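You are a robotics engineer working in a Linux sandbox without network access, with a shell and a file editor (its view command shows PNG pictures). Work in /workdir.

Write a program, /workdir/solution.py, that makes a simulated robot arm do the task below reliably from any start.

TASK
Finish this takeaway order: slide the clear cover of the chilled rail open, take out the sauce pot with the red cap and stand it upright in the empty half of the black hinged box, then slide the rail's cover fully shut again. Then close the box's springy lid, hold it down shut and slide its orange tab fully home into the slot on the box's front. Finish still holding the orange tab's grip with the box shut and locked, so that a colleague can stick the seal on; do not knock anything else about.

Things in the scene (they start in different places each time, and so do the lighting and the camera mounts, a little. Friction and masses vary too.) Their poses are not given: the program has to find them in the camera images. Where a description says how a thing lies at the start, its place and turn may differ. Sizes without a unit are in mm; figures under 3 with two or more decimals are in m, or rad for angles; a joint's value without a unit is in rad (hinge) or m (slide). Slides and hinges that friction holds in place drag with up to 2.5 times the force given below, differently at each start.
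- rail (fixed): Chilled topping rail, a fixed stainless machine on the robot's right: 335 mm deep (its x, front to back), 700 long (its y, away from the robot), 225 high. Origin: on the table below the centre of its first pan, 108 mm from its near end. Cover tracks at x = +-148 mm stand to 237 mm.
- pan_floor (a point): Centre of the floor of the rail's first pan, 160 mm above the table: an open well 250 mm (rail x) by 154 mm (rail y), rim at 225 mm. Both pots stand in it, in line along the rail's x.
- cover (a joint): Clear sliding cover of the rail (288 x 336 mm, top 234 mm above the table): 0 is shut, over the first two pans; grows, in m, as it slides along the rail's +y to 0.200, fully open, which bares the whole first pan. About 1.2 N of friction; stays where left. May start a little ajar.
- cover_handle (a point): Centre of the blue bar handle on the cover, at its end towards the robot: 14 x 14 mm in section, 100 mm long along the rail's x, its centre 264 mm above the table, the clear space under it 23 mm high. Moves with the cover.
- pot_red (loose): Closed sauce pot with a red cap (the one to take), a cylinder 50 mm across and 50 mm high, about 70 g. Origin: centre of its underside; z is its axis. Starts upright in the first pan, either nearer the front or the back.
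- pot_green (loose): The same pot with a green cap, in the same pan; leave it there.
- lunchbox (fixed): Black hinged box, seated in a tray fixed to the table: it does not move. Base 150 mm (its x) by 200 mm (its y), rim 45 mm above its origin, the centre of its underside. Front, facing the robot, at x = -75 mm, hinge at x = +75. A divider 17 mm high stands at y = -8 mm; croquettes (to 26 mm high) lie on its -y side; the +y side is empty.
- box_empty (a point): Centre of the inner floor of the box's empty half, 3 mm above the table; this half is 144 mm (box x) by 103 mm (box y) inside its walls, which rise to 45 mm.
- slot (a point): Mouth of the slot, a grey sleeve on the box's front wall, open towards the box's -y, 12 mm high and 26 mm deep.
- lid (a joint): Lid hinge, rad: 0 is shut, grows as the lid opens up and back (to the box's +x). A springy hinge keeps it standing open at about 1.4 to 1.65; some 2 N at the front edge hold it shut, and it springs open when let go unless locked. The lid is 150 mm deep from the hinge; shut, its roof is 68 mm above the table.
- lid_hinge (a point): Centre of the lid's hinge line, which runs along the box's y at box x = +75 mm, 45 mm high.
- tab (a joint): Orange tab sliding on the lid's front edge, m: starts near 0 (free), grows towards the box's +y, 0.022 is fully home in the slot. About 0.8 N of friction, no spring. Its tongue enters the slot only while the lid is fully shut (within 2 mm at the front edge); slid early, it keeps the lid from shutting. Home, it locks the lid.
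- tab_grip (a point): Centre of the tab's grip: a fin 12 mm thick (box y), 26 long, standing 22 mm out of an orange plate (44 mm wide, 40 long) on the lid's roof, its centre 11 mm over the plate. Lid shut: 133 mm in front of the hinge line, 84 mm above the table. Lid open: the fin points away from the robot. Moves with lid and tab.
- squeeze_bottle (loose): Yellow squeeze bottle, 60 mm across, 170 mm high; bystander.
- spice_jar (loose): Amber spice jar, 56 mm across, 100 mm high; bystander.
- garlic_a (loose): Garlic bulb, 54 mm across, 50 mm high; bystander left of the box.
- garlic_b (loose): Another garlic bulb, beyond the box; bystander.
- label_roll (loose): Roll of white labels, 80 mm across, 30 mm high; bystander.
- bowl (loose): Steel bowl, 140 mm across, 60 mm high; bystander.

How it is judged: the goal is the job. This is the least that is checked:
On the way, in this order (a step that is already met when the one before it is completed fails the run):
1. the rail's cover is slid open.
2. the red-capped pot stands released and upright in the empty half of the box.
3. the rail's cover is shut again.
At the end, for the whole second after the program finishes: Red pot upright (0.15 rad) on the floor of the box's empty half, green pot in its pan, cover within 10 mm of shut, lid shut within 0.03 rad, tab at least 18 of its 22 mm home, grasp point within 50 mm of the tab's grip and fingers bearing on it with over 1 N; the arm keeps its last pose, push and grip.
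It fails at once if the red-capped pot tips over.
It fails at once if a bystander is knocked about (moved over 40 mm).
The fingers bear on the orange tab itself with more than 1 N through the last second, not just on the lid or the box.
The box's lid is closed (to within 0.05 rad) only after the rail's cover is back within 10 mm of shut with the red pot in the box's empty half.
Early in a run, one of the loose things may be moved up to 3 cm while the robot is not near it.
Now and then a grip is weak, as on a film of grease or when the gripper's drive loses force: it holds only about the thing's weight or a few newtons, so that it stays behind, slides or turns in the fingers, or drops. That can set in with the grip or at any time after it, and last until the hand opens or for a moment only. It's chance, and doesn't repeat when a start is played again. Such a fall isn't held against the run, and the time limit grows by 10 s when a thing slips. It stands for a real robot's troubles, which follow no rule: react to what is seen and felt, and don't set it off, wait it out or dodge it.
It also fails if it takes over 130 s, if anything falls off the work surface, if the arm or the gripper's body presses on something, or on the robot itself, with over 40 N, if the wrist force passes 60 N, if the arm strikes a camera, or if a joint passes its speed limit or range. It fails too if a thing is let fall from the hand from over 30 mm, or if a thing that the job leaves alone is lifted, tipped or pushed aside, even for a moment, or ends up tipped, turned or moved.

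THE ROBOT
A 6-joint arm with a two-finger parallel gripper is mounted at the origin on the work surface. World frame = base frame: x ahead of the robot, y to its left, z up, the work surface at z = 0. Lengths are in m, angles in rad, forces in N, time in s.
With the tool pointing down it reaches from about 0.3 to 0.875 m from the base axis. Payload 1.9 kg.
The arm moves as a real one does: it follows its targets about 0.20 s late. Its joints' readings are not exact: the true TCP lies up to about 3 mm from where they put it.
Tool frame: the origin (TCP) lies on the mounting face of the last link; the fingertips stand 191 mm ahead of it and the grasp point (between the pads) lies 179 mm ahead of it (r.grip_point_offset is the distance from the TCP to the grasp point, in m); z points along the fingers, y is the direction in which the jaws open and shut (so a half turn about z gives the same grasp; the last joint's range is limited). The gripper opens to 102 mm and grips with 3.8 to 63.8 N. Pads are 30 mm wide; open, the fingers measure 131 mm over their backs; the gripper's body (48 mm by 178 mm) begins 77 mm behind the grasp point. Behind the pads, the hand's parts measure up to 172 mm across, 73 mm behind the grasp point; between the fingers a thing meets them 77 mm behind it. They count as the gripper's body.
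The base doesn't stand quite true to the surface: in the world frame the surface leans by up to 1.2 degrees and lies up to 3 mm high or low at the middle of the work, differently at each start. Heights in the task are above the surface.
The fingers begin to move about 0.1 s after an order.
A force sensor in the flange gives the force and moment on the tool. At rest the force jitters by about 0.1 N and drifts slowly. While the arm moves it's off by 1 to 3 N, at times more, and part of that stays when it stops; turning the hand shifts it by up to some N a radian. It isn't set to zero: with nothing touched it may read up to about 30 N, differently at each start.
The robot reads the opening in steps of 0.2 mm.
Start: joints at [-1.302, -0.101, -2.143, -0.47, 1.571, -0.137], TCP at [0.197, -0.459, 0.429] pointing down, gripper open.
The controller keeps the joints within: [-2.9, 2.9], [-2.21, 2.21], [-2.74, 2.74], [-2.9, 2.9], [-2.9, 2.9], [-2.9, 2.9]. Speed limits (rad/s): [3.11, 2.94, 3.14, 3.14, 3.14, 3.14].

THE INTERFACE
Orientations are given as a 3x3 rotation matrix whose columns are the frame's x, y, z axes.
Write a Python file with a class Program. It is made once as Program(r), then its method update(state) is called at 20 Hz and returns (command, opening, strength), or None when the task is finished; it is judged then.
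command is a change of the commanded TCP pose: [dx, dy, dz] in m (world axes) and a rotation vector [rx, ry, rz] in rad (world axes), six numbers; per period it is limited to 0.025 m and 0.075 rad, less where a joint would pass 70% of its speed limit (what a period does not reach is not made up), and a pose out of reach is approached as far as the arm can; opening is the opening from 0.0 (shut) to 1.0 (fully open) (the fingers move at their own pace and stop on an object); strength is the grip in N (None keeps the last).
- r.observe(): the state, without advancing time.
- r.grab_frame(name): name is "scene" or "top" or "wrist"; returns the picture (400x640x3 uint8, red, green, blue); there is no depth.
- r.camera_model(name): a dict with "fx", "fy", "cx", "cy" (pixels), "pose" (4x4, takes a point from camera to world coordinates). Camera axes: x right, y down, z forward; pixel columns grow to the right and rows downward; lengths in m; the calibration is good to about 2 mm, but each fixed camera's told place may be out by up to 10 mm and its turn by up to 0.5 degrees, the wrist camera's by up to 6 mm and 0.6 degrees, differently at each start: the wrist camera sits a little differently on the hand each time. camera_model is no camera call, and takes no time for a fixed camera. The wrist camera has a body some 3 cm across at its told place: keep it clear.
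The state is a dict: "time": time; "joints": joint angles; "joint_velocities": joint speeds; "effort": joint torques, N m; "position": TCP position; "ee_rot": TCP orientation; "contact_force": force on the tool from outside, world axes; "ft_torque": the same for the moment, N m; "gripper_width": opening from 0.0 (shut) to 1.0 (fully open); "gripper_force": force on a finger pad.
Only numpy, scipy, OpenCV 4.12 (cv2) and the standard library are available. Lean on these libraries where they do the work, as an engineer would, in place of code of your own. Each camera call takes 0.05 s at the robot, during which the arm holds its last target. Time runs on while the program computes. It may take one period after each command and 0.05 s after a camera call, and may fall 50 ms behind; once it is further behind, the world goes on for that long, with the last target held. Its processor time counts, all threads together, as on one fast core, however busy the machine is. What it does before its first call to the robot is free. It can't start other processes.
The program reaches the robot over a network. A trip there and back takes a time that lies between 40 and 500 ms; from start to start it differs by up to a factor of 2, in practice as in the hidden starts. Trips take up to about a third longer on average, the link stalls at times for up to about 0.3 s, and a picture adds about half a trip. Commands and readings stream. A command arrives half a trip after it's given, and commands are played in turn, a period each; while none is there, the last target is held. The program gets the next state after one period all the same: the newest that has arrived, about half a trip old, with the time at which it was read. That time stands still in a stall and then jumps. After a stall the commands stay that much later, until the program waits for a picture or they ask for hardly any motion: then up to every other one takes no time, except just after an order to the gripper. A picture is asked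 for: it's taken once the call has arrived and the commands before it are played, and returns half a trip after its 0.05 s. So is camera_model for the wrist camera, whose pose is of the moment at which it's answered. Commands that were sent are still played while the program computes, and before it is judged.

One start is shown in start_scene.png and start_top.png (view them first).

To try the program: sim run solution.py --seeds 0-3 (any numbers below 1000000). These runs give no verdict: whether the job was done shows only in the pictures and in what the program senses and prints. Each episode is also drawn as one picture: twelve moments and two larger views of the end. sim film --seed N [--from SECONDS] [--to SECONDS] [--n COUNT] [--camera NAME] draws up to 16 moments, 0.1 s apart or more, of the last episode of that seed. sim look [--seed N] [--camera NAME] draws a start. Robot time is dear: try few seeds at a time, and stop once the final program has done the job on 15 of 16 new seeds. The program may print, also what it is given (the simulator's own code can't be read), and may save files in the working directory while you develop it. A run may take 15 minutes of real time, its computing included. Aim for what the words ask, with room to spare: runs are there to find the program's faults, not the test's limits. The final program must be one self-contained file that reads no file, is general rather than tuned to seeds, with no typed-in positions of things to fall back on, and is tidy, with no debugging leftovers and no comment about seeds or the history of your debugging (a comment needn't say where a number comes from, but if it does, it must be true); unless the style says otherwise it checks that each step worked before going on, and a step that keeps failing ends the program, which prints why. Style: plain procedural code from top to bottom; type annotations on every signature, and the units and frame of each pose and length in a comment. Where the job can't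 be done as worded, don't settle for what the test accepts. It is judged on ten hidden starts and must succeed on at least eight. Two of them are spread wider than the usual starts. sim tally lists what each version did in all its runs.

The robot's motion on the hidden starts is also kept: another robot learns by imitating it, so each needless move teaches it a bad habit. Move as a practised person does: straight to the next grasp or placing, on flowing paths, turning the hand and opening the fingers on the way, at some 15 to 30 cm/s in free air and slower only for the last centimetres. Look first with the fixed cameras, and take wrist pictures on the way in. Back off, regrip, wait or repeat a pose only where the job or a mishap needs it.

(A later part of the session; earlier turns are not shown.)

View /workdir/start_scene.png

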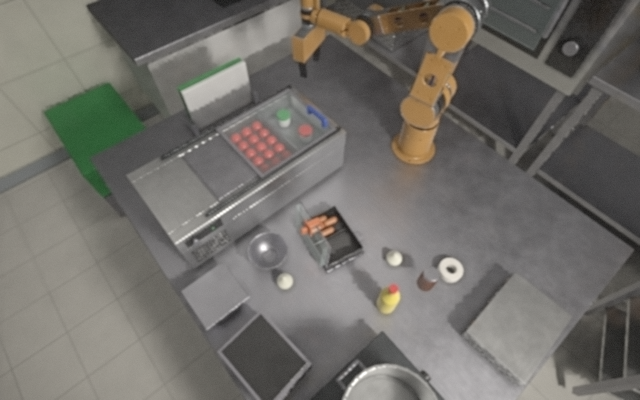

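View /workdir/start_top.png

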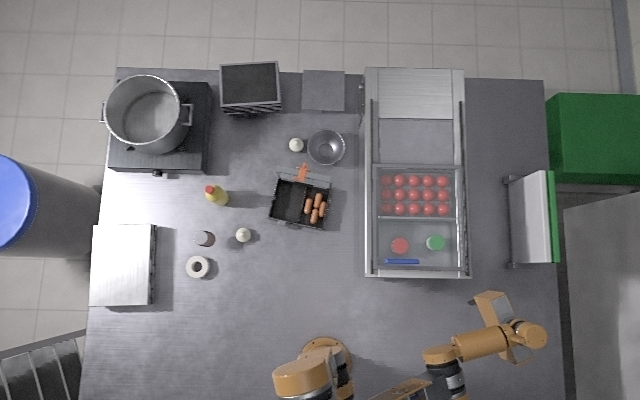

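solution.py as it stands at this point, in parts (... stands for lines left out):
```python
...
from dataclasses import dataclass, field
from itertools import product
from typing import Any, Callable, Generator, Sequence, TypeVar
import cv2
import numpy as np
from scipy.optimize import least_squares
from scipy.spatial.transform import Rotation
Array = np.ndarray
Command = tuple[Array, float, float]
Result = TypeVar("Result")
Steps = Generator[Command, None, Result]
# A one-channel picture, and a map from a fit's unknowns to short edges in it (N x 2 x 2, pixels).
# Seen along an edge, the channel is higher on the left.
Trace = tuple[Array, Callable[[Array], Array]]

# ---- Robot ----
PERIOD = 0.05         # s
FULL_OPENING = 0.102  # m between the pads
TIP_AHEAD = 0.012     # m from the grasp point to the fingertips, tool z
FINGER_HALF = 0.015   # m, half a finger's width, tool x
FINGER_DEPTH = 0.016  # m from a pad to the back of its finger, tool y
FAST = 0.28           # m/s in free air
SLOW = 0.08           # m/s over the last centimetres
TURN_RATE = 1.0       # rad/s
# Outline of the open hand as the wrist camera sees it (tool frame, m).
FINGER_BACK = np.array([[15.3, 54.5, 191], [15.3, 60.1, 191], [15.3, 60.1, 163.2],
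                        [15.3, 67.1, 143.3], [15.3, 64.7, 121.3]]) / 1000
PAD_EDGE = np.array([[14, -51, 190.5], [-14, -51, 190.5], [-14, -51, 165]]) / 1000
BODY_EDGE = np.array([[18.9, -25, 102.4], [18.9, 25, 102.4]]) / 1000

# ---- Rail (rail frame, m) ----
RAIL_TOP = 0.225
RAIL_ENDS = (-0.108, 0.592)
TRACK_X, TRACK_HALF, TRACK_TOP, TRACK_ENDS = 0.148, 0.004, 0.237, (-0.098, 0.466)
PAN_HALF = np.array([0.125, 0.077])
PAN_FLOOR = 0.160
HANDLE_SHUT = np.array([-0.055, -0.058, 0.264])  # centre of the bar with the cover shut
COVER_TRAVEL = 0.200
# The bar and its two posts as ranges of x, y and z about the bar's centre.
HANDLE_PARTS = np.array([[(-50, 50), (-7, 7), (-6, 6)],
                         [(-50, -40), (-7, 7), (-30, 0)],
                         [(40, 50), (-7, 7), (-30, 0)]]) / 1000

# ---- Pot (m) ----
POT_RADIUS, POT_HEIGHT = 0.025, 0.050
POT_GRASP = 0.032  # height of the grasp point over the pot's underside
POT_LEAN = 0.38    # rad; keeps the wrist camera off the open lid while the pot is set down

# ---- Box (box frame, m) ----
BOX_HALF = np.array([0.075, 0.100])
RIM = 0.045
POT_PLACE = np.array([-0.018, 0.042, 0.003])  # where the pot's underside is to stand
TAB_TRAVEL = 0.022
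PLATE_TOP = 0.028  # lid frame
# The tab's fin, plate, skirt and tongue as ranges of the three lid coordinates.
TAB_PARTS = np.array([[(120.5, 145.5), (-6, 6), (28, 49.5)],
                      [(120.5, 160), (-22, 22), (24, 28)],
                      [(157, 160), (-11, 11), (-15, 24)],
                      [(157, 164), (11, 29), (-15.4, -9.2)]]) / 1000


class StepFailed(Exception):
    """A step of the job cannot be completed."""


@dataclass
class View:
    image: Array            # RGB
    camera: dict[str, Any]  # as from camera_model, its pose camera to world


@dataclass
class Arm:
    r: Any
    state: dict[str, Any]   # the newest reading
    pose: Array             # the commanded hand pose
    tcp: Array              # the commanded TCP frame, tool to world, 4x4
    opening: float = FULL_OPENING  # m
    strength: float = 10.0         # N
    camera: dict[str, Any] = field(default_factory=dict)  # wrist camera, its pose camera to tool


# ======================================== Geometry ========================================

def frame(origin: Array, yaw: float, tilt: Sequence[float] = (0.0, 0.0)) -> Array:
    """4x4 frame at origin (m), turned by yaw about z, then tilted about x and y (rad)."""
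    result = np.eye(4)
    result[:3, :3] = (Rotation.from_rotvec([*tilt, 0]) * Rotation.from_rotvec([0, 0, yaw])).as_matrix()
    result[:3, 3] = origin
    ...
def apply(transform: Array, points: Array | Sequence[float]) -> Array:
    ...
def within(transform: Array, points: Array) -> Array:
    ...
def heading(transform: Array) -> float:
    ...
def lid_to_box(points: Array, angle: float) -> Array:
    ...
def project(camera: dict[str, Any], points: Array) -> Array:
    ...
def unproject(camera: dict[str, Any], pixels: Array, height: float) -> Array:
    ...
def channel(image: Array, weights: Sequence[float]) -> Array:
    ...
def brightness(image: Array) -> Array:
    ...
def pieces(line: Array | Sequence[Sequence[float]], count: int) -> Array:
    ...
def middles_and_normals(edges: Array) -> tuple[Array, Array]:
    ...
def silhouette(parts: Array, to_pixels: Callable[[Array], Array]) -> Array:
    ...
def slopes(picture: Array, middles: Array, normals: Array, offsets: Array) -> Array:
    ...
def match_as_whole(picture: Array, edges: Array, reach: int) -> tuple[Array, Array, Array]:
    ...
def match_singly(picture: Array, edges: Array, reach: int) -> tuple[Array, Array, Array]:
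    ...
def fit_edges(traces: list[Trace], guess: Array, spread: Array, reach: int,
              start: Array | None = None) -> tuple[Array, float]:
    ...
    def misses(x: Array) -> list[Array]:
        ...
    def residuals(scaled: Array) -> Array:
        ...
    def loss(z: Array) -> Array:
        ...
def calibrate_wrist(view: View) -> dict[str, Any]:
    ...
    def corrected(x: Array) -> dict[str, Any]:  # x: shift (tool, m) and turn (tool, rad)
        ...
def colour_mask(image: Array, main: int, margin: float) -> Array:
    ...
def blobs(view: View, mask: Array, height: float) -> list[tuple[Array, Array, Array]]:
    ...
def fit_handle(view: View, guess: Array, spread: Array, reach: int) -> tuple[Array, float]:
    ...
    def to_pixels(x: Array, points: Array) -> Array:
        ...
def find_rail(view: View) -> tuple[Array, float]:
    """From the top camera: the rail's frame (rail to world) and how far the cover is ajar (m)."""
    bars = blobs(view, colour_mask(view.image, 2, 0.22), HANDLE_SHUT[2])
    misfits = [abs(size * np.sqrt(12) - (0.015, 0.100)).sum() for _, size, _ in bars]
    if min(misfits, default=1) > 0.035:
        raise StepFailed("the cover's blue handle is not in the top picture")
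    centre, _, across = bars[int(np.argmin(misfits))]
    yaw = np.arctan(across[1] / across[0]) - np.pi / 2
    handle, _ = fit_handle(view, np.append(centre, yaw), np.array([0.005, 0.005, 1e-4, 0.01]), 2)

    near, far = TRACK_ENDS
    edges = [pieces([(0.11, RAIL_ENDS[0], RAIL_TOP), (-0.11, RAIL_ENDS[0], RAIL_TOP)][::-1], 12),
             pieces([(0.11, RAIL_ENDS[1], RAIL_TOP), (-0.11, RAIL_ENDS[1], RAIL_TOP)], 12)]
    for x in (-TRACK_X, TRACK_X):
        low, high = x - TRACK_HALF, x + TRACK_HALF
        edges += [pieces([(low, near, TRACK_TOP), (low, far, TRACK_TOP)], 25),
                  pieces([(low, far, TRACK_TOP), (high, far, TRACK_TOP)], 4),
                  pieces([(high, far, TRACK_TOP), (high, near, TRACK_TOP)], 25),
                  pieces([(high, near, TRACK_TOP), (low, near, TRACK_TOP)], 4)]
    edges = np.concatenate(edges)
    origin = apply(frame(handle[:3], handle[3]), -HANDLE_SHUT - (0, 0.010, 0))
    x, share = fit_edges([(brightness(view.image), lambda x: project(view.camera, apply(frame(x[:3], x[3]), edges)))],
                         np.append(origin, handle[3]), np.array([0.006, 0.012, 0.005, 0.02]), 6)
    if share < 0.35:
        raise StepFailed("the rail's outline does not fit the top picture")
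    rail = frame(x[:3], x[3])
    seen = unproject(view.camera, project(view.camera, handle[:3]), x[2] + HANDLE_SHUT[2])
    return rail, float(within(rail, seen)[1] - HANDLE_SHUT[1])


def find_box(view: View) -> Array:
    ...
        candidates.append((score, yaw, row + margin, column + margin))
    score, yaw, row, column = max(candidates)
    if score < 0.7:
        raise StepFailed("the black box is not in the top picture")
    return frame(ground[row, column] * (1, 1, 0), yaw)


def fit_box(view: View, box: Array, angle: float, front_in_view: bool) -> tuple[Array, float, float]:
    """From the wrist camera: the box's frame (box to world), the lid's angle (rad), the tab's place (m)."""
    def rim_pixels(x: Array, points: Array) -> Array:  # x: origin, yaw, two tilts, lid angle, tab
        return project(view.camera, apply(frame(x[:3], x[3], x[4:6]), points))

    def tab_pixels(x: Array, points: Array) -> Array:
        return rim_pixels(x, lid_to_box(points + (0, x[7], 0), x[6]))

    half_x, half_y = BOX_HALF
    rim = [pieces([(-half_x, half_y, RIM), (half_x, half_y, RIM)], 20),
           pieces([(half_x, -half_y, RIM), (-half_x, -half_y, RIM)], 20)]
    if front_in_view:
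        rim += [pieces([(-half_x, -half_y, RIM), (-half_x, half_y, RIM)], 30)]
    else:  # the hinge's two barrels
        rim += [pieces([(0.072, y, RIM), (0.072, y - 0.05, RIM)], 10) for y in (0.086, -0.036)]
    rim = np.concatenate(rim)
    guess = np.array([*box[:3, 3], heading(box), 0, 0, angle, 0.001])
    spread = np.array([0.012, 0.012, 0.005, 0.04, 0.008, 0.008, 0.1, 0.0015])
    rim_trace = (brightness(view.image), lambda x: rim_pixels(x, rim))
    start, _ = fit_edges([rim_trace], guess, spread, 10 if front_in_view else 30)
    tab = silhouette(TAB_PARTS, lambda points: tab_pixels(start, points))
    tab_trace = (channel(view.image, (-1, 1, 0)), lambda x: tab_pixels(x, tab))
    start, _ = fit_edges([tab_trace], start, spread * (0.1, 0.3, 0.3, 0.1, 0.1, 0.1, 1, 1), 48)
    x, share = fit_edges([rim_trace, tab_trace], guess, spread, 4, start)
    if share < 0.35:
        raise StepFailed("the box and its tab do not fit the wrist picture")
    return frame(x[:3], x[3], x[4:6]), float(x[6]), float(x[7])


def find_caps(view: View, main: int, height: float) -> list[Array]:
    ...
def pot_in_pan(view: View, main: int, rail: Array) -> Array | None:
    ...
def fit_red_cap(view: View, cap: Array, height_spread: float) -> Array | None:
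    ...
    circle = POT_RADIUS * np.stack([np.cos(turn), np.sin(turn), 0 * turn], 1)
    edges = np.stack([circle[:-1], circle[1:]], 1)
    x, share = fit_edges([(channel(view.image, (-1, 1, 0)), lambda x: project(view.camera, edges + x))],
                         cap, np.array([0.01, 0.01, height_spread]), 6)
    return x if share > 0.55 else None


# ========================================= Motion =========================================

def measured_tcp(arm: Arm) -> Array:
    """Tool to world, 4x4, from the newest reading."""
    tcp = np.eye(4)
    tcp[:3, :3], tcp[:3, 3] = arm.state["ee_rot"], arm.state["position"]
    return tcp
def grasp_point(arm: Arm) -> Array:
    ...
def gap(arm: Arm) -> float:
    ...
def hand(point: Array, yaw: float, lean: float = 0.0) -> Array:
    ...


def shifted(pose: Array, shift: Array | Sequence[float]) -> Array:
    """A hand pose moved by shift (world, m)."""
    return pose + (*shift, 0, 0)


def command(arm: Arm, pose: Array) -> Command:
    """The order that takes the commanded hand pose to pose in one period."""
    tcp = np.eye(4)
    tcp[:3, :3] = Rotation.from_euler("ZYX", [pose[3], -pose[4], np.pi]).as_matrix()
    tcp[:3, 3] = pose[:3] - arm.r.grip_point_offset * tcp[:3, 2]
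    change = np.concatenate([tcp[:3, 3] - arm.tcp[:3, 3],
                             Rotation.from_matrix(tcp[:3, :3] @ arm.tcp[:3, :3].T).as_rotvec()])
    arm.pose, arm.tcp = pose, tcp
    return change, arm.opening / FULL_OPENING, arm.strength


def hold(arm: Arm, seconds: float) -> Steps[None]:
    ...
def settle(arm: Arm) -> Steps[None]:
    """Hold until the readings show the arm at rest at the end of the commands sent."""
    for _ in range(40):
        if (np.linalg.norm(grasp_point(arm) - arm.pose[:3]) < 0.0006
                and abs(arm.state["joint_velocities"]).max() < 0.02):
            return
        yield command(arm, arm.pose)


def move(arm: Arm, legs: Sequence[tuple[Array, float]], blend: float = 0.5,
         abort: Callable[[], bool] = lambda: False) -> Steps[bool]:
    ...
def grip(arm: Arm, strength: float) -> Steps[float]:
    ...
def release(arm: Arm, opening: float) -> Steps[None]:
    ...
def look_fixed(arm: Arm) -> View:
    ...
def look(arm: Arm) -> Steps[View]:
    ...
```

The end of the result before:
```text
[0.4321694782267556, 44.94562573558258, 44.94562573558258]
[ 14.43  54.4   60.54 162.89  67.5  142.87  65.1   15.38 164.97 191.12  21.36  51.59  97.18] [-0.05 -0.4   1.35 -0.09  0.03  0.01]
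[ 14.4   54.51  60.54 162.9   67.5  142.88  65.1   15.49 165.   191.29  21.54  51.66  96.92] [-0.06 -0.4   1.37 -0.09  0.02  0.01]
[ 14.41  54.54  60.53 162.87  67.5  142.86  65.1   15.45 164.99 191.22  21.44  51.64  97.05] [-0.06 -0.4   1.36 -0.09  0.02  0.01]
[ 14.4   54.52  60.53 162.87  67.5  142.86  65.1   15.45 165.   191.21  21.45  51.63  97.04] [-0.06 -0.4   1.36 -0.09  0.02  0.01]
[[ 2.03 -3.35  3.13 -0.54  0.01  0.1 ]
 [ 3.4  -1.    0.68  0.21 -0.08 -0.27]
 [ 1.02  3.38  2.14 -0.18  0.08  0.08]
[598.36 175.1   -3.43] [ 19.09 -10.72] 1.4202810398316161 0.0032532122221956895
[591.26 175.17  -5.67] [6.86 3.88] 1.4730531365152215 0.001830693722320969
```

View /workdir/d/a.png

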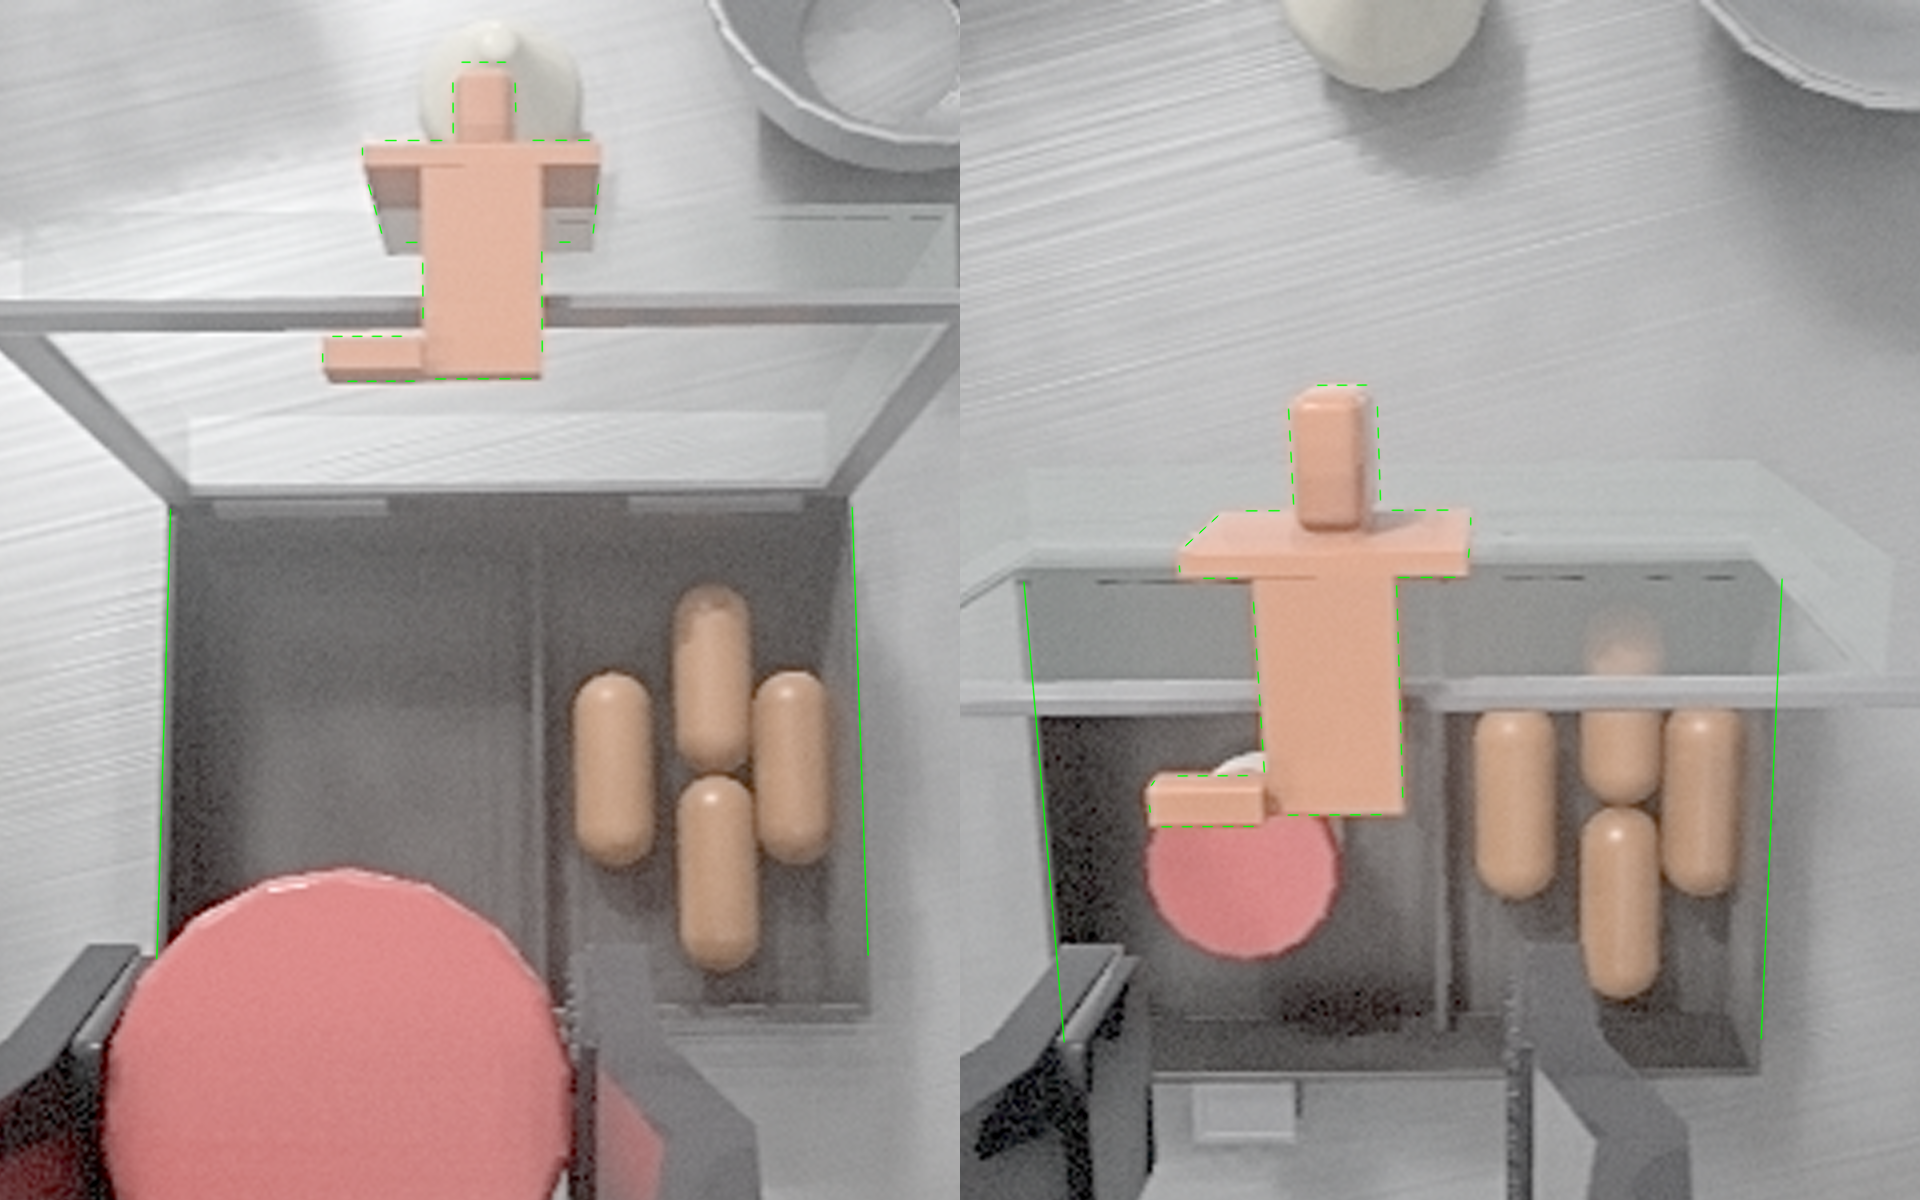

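```bash
cd /workdir; python3 - <<'E'
s=open('solution.py').read()
def rep(a,b):
    global s
    assert s.count(a)==1,a
    s=s.replace(a,b)
rep('''FINGER_BACK = np.array([[15.3, 54.5, 191], [15.3, 60.1, 191], [15.3, 60.1, 163.2],
                        [15.3, 67.1, 143.3], [15.3, 64.7, 121.3]]) / 1000
PAD_EDGE = np.array([[14, -51, 190.5], [-14, -51, 190.5], [-14, -51, 165]]) / 1000
BODY_EDGE = np.array([[18.9, -25, 102.4], [18.9, 25, 102.4]]) / 1000
''','''FINGER_BACK = np.array([[14.4, 54.5, 191], [14.4, 60.53, 191], [14.4, 60.53, 162.87],
                        [14.4, 67.5, 142.86], [14.4, 65.1, 120.86]]) / 1000
PAD_EDGE = np.array([[15.45, -51.63, 191.2], [-15.45, -51.63, 191.2], [-15.45, -51.63, 165]]) / 1000
BODY_EDGE = np.array([[21.45, -25, 97.04], [21.45, 25, 97.04]]) / 1000
''')
rep("FINGER_DEPTH = 0.016  # m from a pad to the back of its finger, tool y\n","")
rep("TURN_RATE = 1.0       # rad/s\n","""TURN_RATE = 1.0       # rad/s
# N. The jaws give way at about twice this, which limits the force of a push against a stop.
GRIP_FORCE = 8.0
TRIES = 4             # times a step is tried before the program gives up
""")
rep("    strength: float = 10.0         # N\n","")
rep("arm.opening / FULL_OPENING, arm.strength","arm.opening / FULL_OPENING, GRIP_FORCE")
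rep("COVER_TRAVEL = 0.200\n","HANDLE_WIDTH = 0.014\nHANDLE_OPENING = 0.045  # gap of the fingers on the way to and from the handle\nCOVER_TRAVEL = 0.200\n")
rep("POT_LEAN = 0.38 ","POT_OPENING = 0.070  # gap of the fingers on the way to the pot\nPOT_LEAN = 0.38 ")
rep("[-0.018, 0.042, 0.003]","[-0.018, 0.044, 0.003]")
rep("PLATE_TOP = 0.028  # lid frame\n","FIN_WIDTH = 0.012\nFIN_OPENING = 0.023  # gap of the fingers astride the fin, their tips on the plate\nPLATE_TOP = 0.028  # lid frame\n")
rep('''# ======================================== Geometry''','''@dataclass
class Scene:
    rail: Array              # rail to world, 4x4
    cover: float             # m open
    box: Array               # box to world, 4x4
    red: Array               # centre of the red cap (world, m)
    green: Array | None      # centre of the green cap (world, m)
    lid: float = 1.52        # rad open
    tab: float = 0.001       # m slid
    box_view: View | None = None  # the wrist picture taken on the way in with the pot


# ======================================== Geometry''')
a=s.index("def fit_box(");b=s.index("# ========================================= Motion")
s=s[:a]+'''def fit_box(view: View, scene: Scene, earlier: View | None) -> None:
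    """Update the box, lid and tab from a wrist picture.

    The first picture shows the hinge, with the front hidden by the pot in the hand. The second shows
    the front, and together with the earlier one it triangulates the tab, and so the box's height.
    """
    def box_pixels(seen: View, x: Array, points: Array) -> Array:  # x: origin, yaw, two tilts, lid, tab
        return project(seen.camera, apply(frame(x[:3], x[3], x[4:6]), points))

    def rim_trace(seen: View, *ends: Array) -> Trace:
        edges = np.concatenate([pieces([(-half_x, half_y, RIM), (half_x, half_y, RIM)], 20),
                                pieces([(half_x, -half_y, RIM), (-half_x, -half_y, RIM)], 20), *ends])
        return brightness(seen.image), lambda x: box_pixels(seen, x, edges)

    def tab_trace(seen: View, near: Array) -> Trace:
        def pixels(x: Array, points: Array) -> Array:
            return box_pixels(seen, x, lid_to_box(points + (0, x[7], 0), x[6]))

        edges = silhouette(TAB_PARTS, lambda points: pixels(near, points))
        return channel(seen.image, (-1, 1, 0)), lambda x: pixels(x, edges)

    half_x, half_y = BOX_HALF
    hinge = pieces([(half_x, 0.035, RIM), (half_x, -0.035, RIM)], 16)
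    front = pieces([(-half_x, -half_y, RIM), (-half_x, half_y, RIM)], 30)
    guess = np.array([*scene.box[:3, 3], heading(scene.box), 0, 0, scene.lid, 0.001])
    spread = np.array([0.012, 0.012, 0.005, 0.04, 0.008, 0.008, 0.1, 0.0015])
    rim = rim_trace(view, hinge if earlier is None else front)
    start, _ = fit_edges([rim], guess, spread, 30 if earlier is None else 12)
    start, _ = fit_edges([tab_trace(view, start)], start, spread * (0.1, 0.3, 0.3, 0.1, 0.1, 0.1, 1, 1), 48)
    traces = [rim, tab_trace(view, start)]
    if earlier is not None:
        traces += [rim_trace(earlier), tab_trace(earlier, start)]
    x, share = fit_edges(traces, guess, spread, 9, start)
    if share < 0.25:
        raise StepFailed("the box and its tab do not fit the wrist picture")
    scene.box, scene.lid, scene.tab = frame(x[:3], x[3], x[4:6]), float(x[6]), float(x[7])


def cap_mask(image: Array, colour: int) -> Array:
    """Where the picture has the colour of the RED or the GREEN cap."""
    if colour == GREEN:
        return colour_mask(image, GREEN, 0.1)
    red, green, blue = np.moveaxis(cv2.GaussianBlur(image, (0, 0), 0.8).astype(int), 2, 0)
    return colour_mask(image, RED, 0.2) & (green - blue < 0.25 * (red - green))  # and not orange


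def find_caps(view: View, colour: int, floor: float) -> list[Array]:
    """Centres (world, m) of what may be the caps of pots that stand on a floor (world z, m)."""
    return [centre for centre, size, _ in blobs(view, cap_mask(view.image, colour), floor + POT_HEIGHT)
            if size[0] > 0.22 * POT_RADIUS and 0.38 * POT_RADIUS < size[1] < 0.7 * POT_RADIUS]


def pot_in_pan(view: View, colour: int, rail: Array) -> Array | None:
    """Centre of the cap (world, m) of the pot of one colour, if it is seen in the first pan."""
    caps = find_caps(view, colour, rail[2, 3] + PAN_FLOOR)
    return next((cap for cap in caps if np.all(abs(within(rail, cap)[:2]) < PAN_HALF - 0.01)), None)


def fit_red_cap(view: View, cap: Array, reach: int = 6) -> Array | None:
    """Centre of the red cap (world, m) near a guess, if its outline is that of an upright pot."""
    turn = np.linspace(2 * np.pi, 0, 49)
    circle = POT_RADIUS * np.stack([np.cos(turn), np.sin(turn), 0 * turn], 1)
    edges = np.stack([circle[:-1], circle[1:]], 1)
    x, share = fit_edges([(channel(view.image, (-1, 1, 0)), lambda x: project(view.camera, edges + x))],
                         cap, np.array([0.01, 0.01, 0.006]), reach)
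    return x if share > 0.6 and abs(x[2] - cap[2]) < 0.025 else None


def find_red_pot(view: View, scene: Scene) -> Array | None:
    """Centre of the red cap (world, m) if the pot stands in the pan, on the rail, the table or in the box."""
    rail_z = scene.rail[2, 3]
    guesses = [pot_in_pan(view, RED, scene.rail)]
    for floor, on_rail in ((scene.box[2, 3], False), (rail_z + RAIL_TOP, True)):
        guesses += [cap for cap in find_caps(view, RED, floor)
                    if (abs(within(scene.rail, cap)[0]) < RAIL_HALF) == on_rail]
    fits = (fit_red_cap(view, guess) for guess in guesses if guess is not None)
    return next((cap for cap in fits if cap is not None), None)


def in_empty_half(cap: Array, box: Array) -> bool:
    """Whether a cap (world, m) is that of a pot on the floor of the box's empty half."""
    x, y, z = within(box, cap)
    return abs(x) < 0.052 and 0.014 < y < 0.077 and z < POT_HEIGHT + 0.016


def shows_red_cap(view: View, cap: Array) -> bool:
    """Whether a fair part of a cap-sized disc about cap (world, m) is red; the tab may hide the rest."""
    disc = np.mgrid[-1:1:11j, -1:1:11j, 0:1].reshape(3, -1).T
    pixels = project(view.camera, cap + POT_RADIUS * disc[np.linalg.norm(disc, axis=1) < 1])
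    mask = cap_mask(view.image, RED).astype(np.float32)
    return cv2.remap(mask, pixels[None].astype(np.float32), None, cv2.INTER_NEAREST).mean() > 0.2


'''+s[b:]
rep("RAIL_TOP = 0.225\n","RAIL_HALF, RAIL_TOP = 0.1675, 0.225\n")
rep("# ---- Robot ----","RED, GREEN, BLUE = range(3)  # channels of a picture\n\n# ---- Robot ----")
rep("colour_mask(view.image, 2, 0.22)","colour_mask(view.image, BLUE, 0.22)")
rep("pieces([(0.11, RAIL_ENDS[0], RAIL_TOP), (-0.11, RAIL_ENDS[0], RAIL_TOP)][::-1], 12)","pieces([(-0.11, RAIL_ENDS[0], RAIL_TOP), (0.11, RAIL_ENDS[0], RAIL_TOP)], 12)")
rep('''def command(arm: Arm, pose: Array) -> Command:
    """The order that takes the commanded hand pose to pose in one period."""
    tcp = np.eye(4)
    tcp[:3, :3] = Rotation.from_euler("ZYX", [pose[3], -pose[4], np.pi]).as_matrix()
    tcp[:3, 3] = pose[:3] - arm.r.grip_point_offset * tcp[:3, 2]
''','''def grasp_frame(pose: Array) -> Array:
    """4x4 frame (to world) with the tool's axes at the grasp point of a hand pose."""
    result = np.eye(4)
    result[:3, :3] = Rotation.from_euler("ZYX", [pose[3], -pose[4], np.pi]).as_matrix()
    result[:3, 3] = pose[:3]
    return result


def backed_off(pose: Array, distance: float) -> Array:
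    """A hand pose drawn back along its fingers by distance (m)."""
    return shifted(pose, -distance * grasp_frame(pose)[:3, 2])


def command(arm: Arm, pose: Array) -> Command:
    """The order that takes the commanded hand pose to pose in one period."""
    tcp = grasp_frame(backed_off(pose, arm.r.grip_point_offset))
''')
rep("arm.pose[:3]) < 0.0006","arm.pose[:3]) < 0.002")
rep('''.max() < 0.02):''','''.max() < 0.015):''')
a=s.index("def grip(")
s=s[:a]+'''def grip(arm: Arm, width: float) -> Steps[bool]:
    """Close the fingers; gives whether they come to hold something of that width (m) firmly."""
    arm.opening = 0.0
    for _ in range(36):
        yield command(arm, arm.pose)
        if gap(arm) < width - 0.005:
            return False
        if gap(arm) < width + 0.007 and arm.state["gripper_force"] > 0.7 * GRIP_FORCE:
            return True
    return False


def release(arm: Arm, opening: float) -> Steps[None]:
    """Open the fingers to a gap (m) and give them the time to let go."""
    arm.opening = opening
    yield from hold(arm, 0.2)


def touch_down(arm: Arm, reach: float) -> Steps[float | None]:
    """Carry a descent on, by up to reach (m), until it is stopped; gives the height of the touch (world z, m).

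    The command never runs more than a short lead ahead of the readings, so that their delay cannot
    build up a large force. The hand is left resting lightly at the height of the touch.
    """
    lead, speed = 0.0028, 0.006  # m, m/s
    start = arm.pose[2]
    free, touch = arm.state["contact_force"][2], start
    for _ in range(160):
        height, force = grasp_point(arm)[2], arm.state["contact_force"][2]
        if height > start + 0.006:
            free += 0.5 * (force - free)
        if force - free < 2.0:
            touch = height
        elif force - free > 5.0:
            touch = min(touch, height + 0.0008)
            yield command(arm, shifted(arm.pose, (0, 0, touch - arm.pose[2])))
            return touch
        if height < start - reach:
            break
        drop = np.clip(arm.pose[2] - (height - lead), 0, speed * PERIOD)
        yield command(arm, shifted(arm.pose, (0, 0, -drop)))
    return None


def slide_to_stop(arm: Arm, axis: Array, distance: float, speed: float, width: float,
                  free: Array) -> Steps[tuple[Array, bool]]:
    """Slide what is gripped along the jaws' axis (world) to a stop expected at distance (m).

    width (m) is that of the thing, and free (world, N) the force read before it was gripped.
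    Gives where the thing is then (world, m), and whether a stop is felt.
    """
    goal = shifted(arm.pose, (distance + 0.002) * axis)
    yield from move(arm, [(shifted(goal, -min(0.012, distance) * axis), speed), (goal, 0.04)], 0.4,
                    lambda: gap(arm) > width + 0.016)
    for _ in range(TRIES):
        yield from settle(arm)
        given = (gap(arm) - width) / 2  # m by which the jaws have been forced open on each side
        felt = (free - arm.state["contact_force"]) @ axis > 1.1 * GRIP_FORCE and given > 0.0001
        if felt or given > 0.002:
            break
        yield from move(arm, [(shifted(arm.pose, 0.003 * axis), 0.04)], 0.2)
    return grasp_point(arm) - given * axis, felt


def look(arm: Arm) -> Steps[View]:
    """Let the arm catch up with its commands and take a wrist picture."""
    yield from hold(arm, 0.25)
    image = arm.r.grab_frame("wrist")
    arm.state = arm.r.observe()
    return View(image, {**arm.camera, "pose": measured_tcp(arm) @ arm.camera["pose"]})


# ========================================== Steps =========================================

def survey(arm: Arm) -> Scene:
    """Find everything with the top camera and calibrate the wrist camera, before the arm moves."""
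    top = View(arm.r.grab_frame("top"), arm.r.camera_model("top"))
    image, told = arm.r.grab_frame("wrist"), arm.r.camera_model("wrist")
    arm.camera = calibrate_wrist(View(image, {**told, "pose": np.linalg.inv(measured_tcp(arm)) @ told["pose"]}))
    rail, cover = find_rail(top)
    red = pot_in_pan(top, RED, rail)
    if red is None:  # hidden by the handle; the wrist camera finds it from over the pan
        red = apply(rail, (0, 0, PAN_FLOOR + POT_HEIGHT))
    return Scene(rail, cover, find_box(top), red, pot_in_pan(top, GREEN, rail))


def at_handle(scene: Scene, above: float = 0.0) -> Array:
    """The hand pose that grips the handle where the cover now is, or that pose raised by above (m)."""
    return hand(apply(scene.rail, HANDLE_SHUT + (0, scene.cover, above - 0.003)), heading(scene.rail))


def cover_place(scene: Scene, handle: Array) -> float:
    """How far the cover is open (m) with its handle at a point (world, m)."""
    return float(within(scene.rail, handle)[1] - HANDLE_SHUT[1])


def approach_handle(arm: Arm, scene: Scene) -> Steps[None]:
    """Rise over the rail, refine its frame from the handle on the way in, and lower the fingers round it."""
    arm.opening = HANDLE_OPENING
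    over = at_handle(scene, 0.08)
    yield from move(arm, [(shifted(arm.pose, (0, 0, 0.05)), FAST), (over, FAST)])
    view = yield from look(arm)
    x, share = fit_handle(view, np.array([*over[:2], HANDLE_SHUT[2], over[3]]),
                          np.array([0.012, 0.012, 1e-5, 0.01]), 48)
    if share < 0.35:
        raise StepFailed("the cover's handle does not fit the wrist picture")
    rough = scene.rail
    scene.rail = frame(apply(frame(x[:3], x[3]), -HANDLE_SHUT - (0, scene.cover, 0)), x[3])
    scene.red, scene.green = (None if cap is None else apply(scene.rail, within(rough, cap))
                              for cap in (scene.red, scene.green))
    update_pots(view, scene)
    yield from move(arm, [(at_handle(scene, 0.02), FAST), (at_handle(scene), SLOW)], 0.4)


def update_pots(view: View, scene: Scene) -> None:
    """Note where the pots stand in the pan, as far as a wrist picture shows them."""
    red, green = (pot_in_pan(view, colour, scene.rail) for colour in (RED, GREEN))
    scene.red = scene.red if red is None else red
    scene.green = scene.green if green is None else green


def open_cover(arm: Arm, scene: Scene) -> Steps[None]:
    """With the fingers round the handle, slide the cover open and let go."""
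    axis, goal = scene.rail[:3, 1], COVER_TRAVEL - 0.004
    for _ in range(TRIES):
        if (yield from grip(arm, HANDLE_WIDTH)):
            yield from move(arm, [(shifted(arm.pose, (goal - scene.cover) * axis), 0.22)], 0.5,
                            lambda: gap(arm) > HANDLE_WIDTH + 0.016)
            yield from settle(arm)
            if gap(arm) < HANDLE_WIDTH - 0.005:
                raise StepFailed("the handle came out of the fingers")
            scene.cover = cover_place(scene, grasp_point(arm) - (gap(arm) - HANDLE_WIDTH) / 2 * axis)
        yield from release(arm, max(HANDLE_OPENING, gap(arm)))
        if scene.cover > goal - 0.008:
            return
        yield from move(arm, [(at_handle(scene), SLOW)], 0.3)
    raise StepFailed("the cover does not slide open")


def clearance(pose: Array, scene: Scene) -> float:
    """Least distance (m) from the hand, open for the pot, to the rail, the green pot, the box and its lid."""
    half = POT_OPENING / 2
    parts = [((-0.015, 0.015), (half, half + 0.010), (-0.016, TIP_AHEAD)),  # about the grasp point, tool axes
             ((-0.015, 0.015), (half, half + 0.017), (-0.073, -0.036)),
             ((-0.024, 0.024), (0, 0.089), (-0.170, -0.073)),
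             ((0.060, 0.095), (0, 0.035), (-0.180, -0.145))]
    points = np.concatenate([list(product(*(np.linspace(*limits, 3) for limits in part))) for part in parts])
    points = apply(grasp_frame(pose), np.concatenate([points, points * (1, -1, 1)]))
    (pan_x, pan_y), (box_x, box_y), (near, far) = PAN_HALF, BOX_HALF, RAIL_ENDS
    handle = HANDLE_SHUT + (0, scene.cover, 0)
    cuboids = [(scene.rail, (-RAIL_HALF, near, 0), (-pan_x, far, TRACK_TOP)),
               (scene.rail, (pan_x, near, 0), (RAIL_HALF, far, TRACK_TOP)),
               (scene.rail, (-pan_x, near, 0), (pan_x, -pan_y, RAIL_TOP)),
               (scene.rail, (-pan_x, pan_y, 0), (pan_x, far, RAIL_TOP)),
               (scene.rail, handle - (0.05, 0.007, 0.03), handle + (0.05, 0.007, 0.007)),
               (scene.box, (-box_x - 0.02, -box_y, 0), (box_x, box_y, RIM)),
               (scene.box, (0.028, -box_y, 0), (0.135, box_y, 0.21))]
    if scene.green is not None:
        cuboids += [(frame(scene.green, pose[3]), (-POT_RADIUS, -POT_RADIUS, -POT_HEIGHT), (POT_RADIUS, POT_RADIUS, 0))]
    distances = []
    for place, low, high in cuboids:
        local = within(place, points)
        outside = np.maximum(low - local, local - high)
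        distances += [np.linalg.norm(np.maximum(outside, 0), axis=1) + np.minimum(outside.max(1), 0)]
    return float(np.min(distances))


def at_pot(scene: Scene, yaw: float) -> Array:
    """The hand pose that grasps the red pot with room to spare, turned little from yaw (rad)."""
    point = scene.red - (0, 0, POT_HEIGHT - POT_GRASP)
    yaws = [yaw, *(heading(scene.rail) + np.radians(np.arange(0, 121, 15)))]
    return max((hand(point, candidate, POT_LEAN) for candidate in yaws),
               key=lambda pose: min(clearance(pose, scene), 0.010) - 0.001 * abs(pose[3] - yaw))


def over_rail(arm: Arm, goal: Array, height: float) -> list[tuple[Array, float]]:
    """Legs that rise to a height (world z, m), cross to over a goal pose and come down to it."""
    start, end = (shifted(pose, (0, 0, max(0, height - pose[2]))) for pose in (arm.pose, goal))
    return [(start, FAST), (end, FAST), (goal, FAST)]


def pick_pot(arm: Arm, scene: Scene) -> Steps[bool]:
    """Grasp the red pot, looking for it on the way in; gives whether it is held."""
    arm.opening = max(arm.opening, HANDLE_OPENING)
    yield from move(arm, over_rail(arm, backed_off(at_pot(scene, arm.pose[3]), 0.13), CLEAR_HEIGHT))
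    arm.opening = POT_OPENING
    view = yield from look(arm)
    update_pots(view, scene)
    cap = find_red_pot(view, scene)
    if cap is None:
        return False
    scene.red = cap
    goal = at_pot(scene, arm.pose[3])
    if clearance(goal, scene) < 0:
        raise StepFailed("there is no room for the fingers round the red pot")
    yield from move(arm, [(backed_off(goal, 0.07), FAST), (backed_off(goal, 0.025), FAST), (goal, SLOW)], 0.4)
    for _ in range(2):
        if (yield from grip(arm, 2 * POT_RADIUS)):
            return True
        yield from release(arm, POT_OPENING)
        yield from hold(arm, 0.5)
    return False


def place_pot(arm: Arm, scene: Scene) -> Steps[bool]:
    """Carry the pot to the box and stand it in the empty half; gives whether it was felt to stand there.

    Keeps scene.red at the last place at which the pot was held.
    """
    def lost() -> bool:
        if gap(arm) < 2 * POT_RADIUS - 0.008:
            return True
        scene.red = grasp_point(arm) + (0, 0, POT_HEIGHT - POT_GRASP)
        return False

    over = hand(apply(scene.box, (-0.06, 0.01, 0.28)), heading(scene.box), POT_LEAN)
    if not (yield from move(arm, [(shifted(arm.pose, (0, 0, max(0.02, CLEAR_HEIGHT - arm.pose[2]))), FAST),
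                                  (over, FAST)], 0.5, lost)):
        return False
    view = yield from look(arm)
    if lost():
        return False
    fit_box(view, scene, None)
    scene.box_view = view
    cap = fit_red_cap(view, scene.red, 24)
    hang = POT_GRASP if cap is None else grasp_point(arm)[2] - cap[2] + POT_HEIGHT  # m down to the underside
    goal = hand(apply(scene.box, POT_PLACE + (0, 0, hang)), heading(scene.box), POT_LEAN)
    if not (yield from move(arm, [(shifted(goal, (0, 0, 0.08)), FAST), (shifted(goal, (0, 0, 0.025)), FAST),
                                  (goal, SLOW)], 0.5, lost)):
        return False
    touch = yield from touch_down(arm, 0.006)
    standing = touch is not None and not lost()
    yield from release(arm, 2 * POT_RADIUS + 0.014)
    return standing


def seek_pot(arm: Arm, scene: Scene) -> Steps[None]:
    """After a mishap, look for the red pot from over the place where it was last known to be."""
    arm.opening = FULL_OPENING if arm.pose[2] > 0.1 else 2 * POT_RADIUS + 0.014
    point = np.array([*scene.red[:2], CLEAR_HEIGHT + 0.02])
    yield from move(arm, over_rail(arm, hand(point, arm.pose[3], 0.1), CLEAR_HEIGHT))
    cap = find_red_pot((yield from look(arm)), scene)
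    if cap is None:
        cap = find_red_pot(View(arm.r.grab_frame("top"), arm.r.camera_model("top")), scene)
    if cap is None:
        raise StepFailed("the red pot is not to be seen standing upright")
    scene.red = cap


def bring_pot(arm: Arm, scene: Scene) -> Steps[None]:
    """Get the red pot to stand released in the box's empty half."""
    for _ in range(TRIES):
        if (yield from pick_pot(arm, scene)) and (yield from place_pot(arm, scene)):
            return
        print("The red pot was not felt to reach the box; looking for it.")
        yield from seek_pot(arm, scene)
        if in_empty_half(scene.red, scene.box):
            return
    raise StepFailed("the red pot keeps slipping")


def shut_cover(arm: Arm, scene: Scene) -> Steps[None]:
    """Return to the handle, slide the cover against its stop and let go."""
    axis = -scene.rail[:3, 1]
    yield from move(arm, [(shifted(arm.pose, (0, 0, max(0, 0.26 - arm.pose[2]))), FAST),
                          (at_handle(scene, 0.055), FAST), (at_handle(scene, 0.02), FAST), (at_handle(scene), SLOW)])
    for _ in range(TRIES):
        free, felt = arm.state["contact_force"], False
        if (yield from grip(arm, HANDLE_WIDTH)):
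            handle, felt = yield from slide_to_stop(arm, axis, scene.cover, 0.22, HANDLE_WIDTH, free)
            scene.cover = cover_place(scene, handle)
        yield from release(arm, max(HANDLE_OPENING, gap(arm)))
        if felt and scene.cover < 0.008:
            return
        yield from move(arm, [(at_handle(scene), SLOW)], 0.3)
    raise StepFailed("the cover does not slide shut")


def on_plate(scene: Scene, angle: float, side: float, out: float = 0.145, above: float = 0.0) -> Array:
    """The upright hand pose whose fingertips' front edge is on the tab's plate with the lid at angle (rad).

    That edge is at out, side and above the plate's top (lid frame, m).
    """
    edge = lid_to_box(np.array([out, side, PLATE_TOP + above]), angle)
    return hand(apply(scene.box, edge + (FINGER_HALF, 0, TIP_AHEAD)), heading(scene.box))


def close_lid(arm: Arm, scene: Scene) -> Steps[None]:
    """Put the fingers astride the tab's fin and push the lid down by the tab's plate until it is shut."""
    over = hand(apply(scene.box, (0.03, 0, 0.275)), heading(scene.box))
    yield from move(arm, [(shifted(arm.pose, (0, 0, CLEAR_HEIGHT - arm.pose[2])), FAST), (over, FAST)])
    view = yield from look(arm)
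    fit_box(view, scene, scene.box_view)
    if not shows_red_cap(view, scene.red):
        raise StepFailed("the red pot is no longer standing in the box")
    arm.opening = FIN_OPENING
    legs = [(on_plate(scene, scene.lid, scene.tab, 0.185, 0.010), FAST),
            (on_plate(scene, scene.lid, scene.tab, above=0.008), 0.15)]
    # The path bears to the free end of the tab's travel, so that the fingertips cannot drag it out early.
    angles = np.linspace(scene.lid - 0.1, 0.15, 14)
    legs += [(on_plate(scene, angle, side), 0.2) for angle, side in zip(angles, np.linspace(scene.tab, 0, 14))]
    yield from move(arm, [*legs, (on_plate(scene, 0, 0, above=0.006), SLOW)], 0.4)
    yield from press_lid(arm, scene)


def press_lid(arm: Arm, scene: Scene) -> Steps[None]:
    """Press the lid down to its stop, and check that this is where a shut lid should be."""
    touch = yield from touch_down(arm, 0.013)
    if touch is None or touch > on_plate(scene, 0, 0)[2] + 0.008:
        raise StepFailed("the lid does not come down shut")


def lock_lid(arm: Arm, scene: Scene) -> Steps[None]:
    """Holding the lid down, grip the fin and slide the tab home; keep hold of it."""
    axis = scene.box[:3, 1]
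    for _ in range(TRIES):
        free = arm.state["contact_force"]
        if (yield from grip(arm, FIN_WIDTH)):
            distance = TAB_TRAVEL - within(scene.box, arm.pose[:3])[1]
            fin, felt = yield from slide_to_stop(arm, axis, max(distance, 0), 0.05, FIN_WIDTH, free)
            scene.tab = float(within(scene.box, fin)[1])
            if felt and scene.tab > TAB_TRAVEL - 0.005:
                # Centre the hand on the fin, so that both pads hold it.
                yield from move(arm, [(shifted(arm.pose, ((fin - arm.pose[:3]) @ axis) * axis), 0.04)], 0.2)
                yield from settle(arm)
                if gap(arm) > FIN_WIDTH - 0.003 and arm.state["gripper_force"] > 0.4 * GRIP_FORCE:
                    return
        print("The tab was not felt to be home and held; trying again.")
        yield from release(arm, FIN_OPENING)
        side = scene.tab - 0.003 - within(scene.box, arm.pose[:3])[1]
        yield from move(arm, [(shifted(arm.pose, side * axis + (0, 0, 0.001)), 0.04)], 0.3)
        yield from settle(arm)
        yield from press_lid(arm, scene)
    raise StepFailed("the tab does not slide home")


def job(arm: Arm) -> Steps[None]:
    try:
        scene = survey(arm)
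        yield from approach_handle(arm, scene)
        yield from open_cover(arm, scene)
        yield from bring_pot(arm, scene)
        yield from shut_cover(arm, scene)
        yield from close_lid(arm, scene)
        yield from lock_lid(arm, scene)
        print("Done: the box is shut and locked, and the tab is held.")
    except StepFailed as reason:
        print(f"Stopped: {reason}.")


class Program:
    def __init__(self, r: Any) -> None:
        self.arm = Arm(r, r.observe())
        self.arm.tcp = measured_tcp(self.arm)
        self.arm.pose = hand(grasp_point(self.arm), heading(self.arm.tcp))
        self.steps = job(self.arm)

    def update(self, state: dict[str, Any]) -> Command | None:
        self.arm.state = state
        return next(self.steps, None)
'''
rep('''    state: dict[str, Any]   # the newest reading
    pose: Array             # the commanded hand pose
    tcp: Array              # the commanded TCP frame, tool to world, 4x4
    opening: float = FULL_OPENING  # m
''','''    state: dict[str, Any]          # the newest reading
    pose: Array = field(init=False)  # the commanded hand pose
    tcp: Array = field(init=False)   # the commanded TCP frame, tool to world, 4x4
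    opening: float = FULL_OPENING  # the commanded gap of the fingers, m
''')
rep("COVER_TRAVEL = 0.200\n","COVER_TRAVEL = 0.200\nCLEAR_HEIGHT = 0.305  # world z of the grasp point at which fingers and pot clear the rail and its handle\n")
open('solution.py','w').write(s)
E
cat >> dev_tail.py <<'E'
np.set_printoptions(precision=1,suppress=True,linewidth=170)
_sh=[];_fe=fit_edges
def fit_edges(*a,**k):
    r=_fe(*a,**k);_sh.append(round(r[1],2));return r
_fb=fit_box
def fit_box(v,s,e):
    _sh.clear();_fb(v,s,e);print(' box',s.box[:3,3]*1e3,s.box[:2,2]*1e3,'yaw %.3f lid %.3f tab %.1f'%(heading(s.box),s.lid,s.tab*1e3),_sh)
_td=touch_down
def touch_down(arm,reach):
    z=arm.pose[2];t=arm.state['time'];r=yield from _td(arm,reach);print(' touch',None if r is None else round((r-z)*1e3,1),'rel. start; %.1fs t=%.1f'%(arm.state['time']-t,t));return r
_ss=slide_to_stop
def slide_to_stop(arm,axis,d,sp,w,free):
    p=arm.pose[:3].copy();r=yield from _ss(arm,axis,d,sp,w,free);print(' stop %.1f past expected'%(((r[0]-p)@axis-d)*1e3),r[1],'gap %.1f F %.1f'%(gap(arm)*1e3,(free-arm.state['contact_force'])@axis));return r
_oc=open_cover
def open_cover(arm,s):
    c=s.cover;yield from _oc(arm,s);print(' cover %.1f -> %.1f gap %.1f'%(c*1e3,s.cover*1e3,gap(arm)*1e3),_sh)
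_pp=pick_pot
def pick_pot(arm,s):
    r=yield from _pp(arm,s);print(' pick',r,within(s.rail,s.red)*1e3,'yaw %.2f clr %.1f gap %.1f'%(arm.pose[3]-heading(s.rail),clearance(arm.pose,s)*1e3,gap(arm)*1e3));return r
_ll=lock_lid
def lock_lid(arm,s):
    f=arm.state['contact_force'];yield from _ll(arm,s);print(' end gap %.1f gf %.1f'%(gap(arm)*1e3,arm.state['gripper_force']),arm.state['contact_force']-f)
E
cat > go.sh <<'E'
cat solution.py dev_tail.py > dev.py; sim run dev.py --seeds $1 2>&1 | cut -c1-220 | grep -v 'printed:' | sed 's/(forces smoothed.*limit)//'
E
bash go.sh 0-2
```

```text
seed 0: ran (43.87 s, 0.59 s of it while the program computed)
  peaks : {'wrist_N': 27.59, 'joint_speed': 0.42}
    d/r1799218702406.pkl
     cover 9.8 -> 193.7 gap 16.6 [1.0, 1.0, 0.91, 0.7]
     pick True [ 60.4   8.8 208.2] yaw -0.00 clr 16.2 gap 49.9
     box [492.3 237.2   3.5] [18.4 -5.9] yaw 0.225 lid 1.459 tab 1.8 [0.91, 0.92, 0.92]
     touch 1.0 rel. start; 1.0s t=15.9
     stop 6.3 past expected True gap 14.5 F 16.7
     box [491.2 237.2   3.9] [ 22.5 -15.9] yaw 0.228 lid 1.463 tab 3.4 [0.73, 0.76, 0.73]
     touch -5.7 rel. start; 2.5s t=35.4
     stop 1.4 past expected True gap 12.3 F 15.1
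     end gap 12.3 gf 14.2 [ 14.7 -11.9  -8.1]
    Done: the box is shut and locked, and the tab is held.
seed 1: ran (44.38 s, 0.6 s of it while the program computed)
  peaks : {'wrist_N': 25.48, 'joint_speed': 0.31}
    d/r1799218702406.pkl
     cover 8.9 -> 194.5 gap 14.0 [0.98, 0.97, 0.85, 0.68]
     pick True [ 63.5 -12.6 212.1] yaw 0.00 clr 12.4 gap 49.9
     box [593.7 176.4  -2.1] [17.8 -6. ] yaw -0.212 lid 1.446 tab 2.1 [0.98, 0.93, 0.93]
     touch 1.2 rel. start; 1.2s t=17.1
     stop 4.3 past expected True gap 14.3 F 14.2
     box [592.  176.2  -3.1] [-1.3 -0.8] yaw -0.212 lid 1.479 tab 1.3 [0.69, 0.79, 0.67]
     touch -2.5 rel. start; 1.8s t=36.3
     stop 1.4 past expected True gap 12.3 F 18.4
     end gap 12.3 gf 9.8 [-10.4 -16.9   3.5]
    Done: the box is shut and locked, and the tab is held.
seed 2: ran (41.95 s, 0.59 s of it while the program computed)
  peaks : {'wrist_N': 25.16, 'joint_speed': 0.39}
    d/r1799218702406.pkl
     cover 15.5 -> 195.3 gap 14.0 [1.0, 1.0, 0.93, 0.49]
     pick True [ 53.9   3.3 204.5] yaw -0.00 clr 20.4 gap 49.9
     box [546.6 164.    0.4] [ 11.5 -10.8] yaw 0.286 lid 1.480 tab 1.7 [0.96, 0.88, 0.88]
     touch -0.1 rel. start; 1.5s t=16.1
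     stop 4.7 past expected True gap 17.9 F 15.9
     box [544.5 163.4   0.7] [ 10.4 -15.6] yaw 0.288 lid 1.495 tab 2.2 [0.77, 0.83, 0.73]
     touch -5.9 rel. start; 2.8s t=31.7
     stop 1.1 past expected True gap 12.3 F 10.6
     end gap 12.3 gf 10.2 [ 16.9  -5.8 -11.2]
    Done: the box is shut and locked, and the tab is held.
seed 0 drawn, picture: /workdir/pics/film_20_0.png
seed 1 drawn, picture: /workdir/pics/film_20_1.png
seed 2 drawn, picture: /workdir/pics/film_20_2.png
3 run
```

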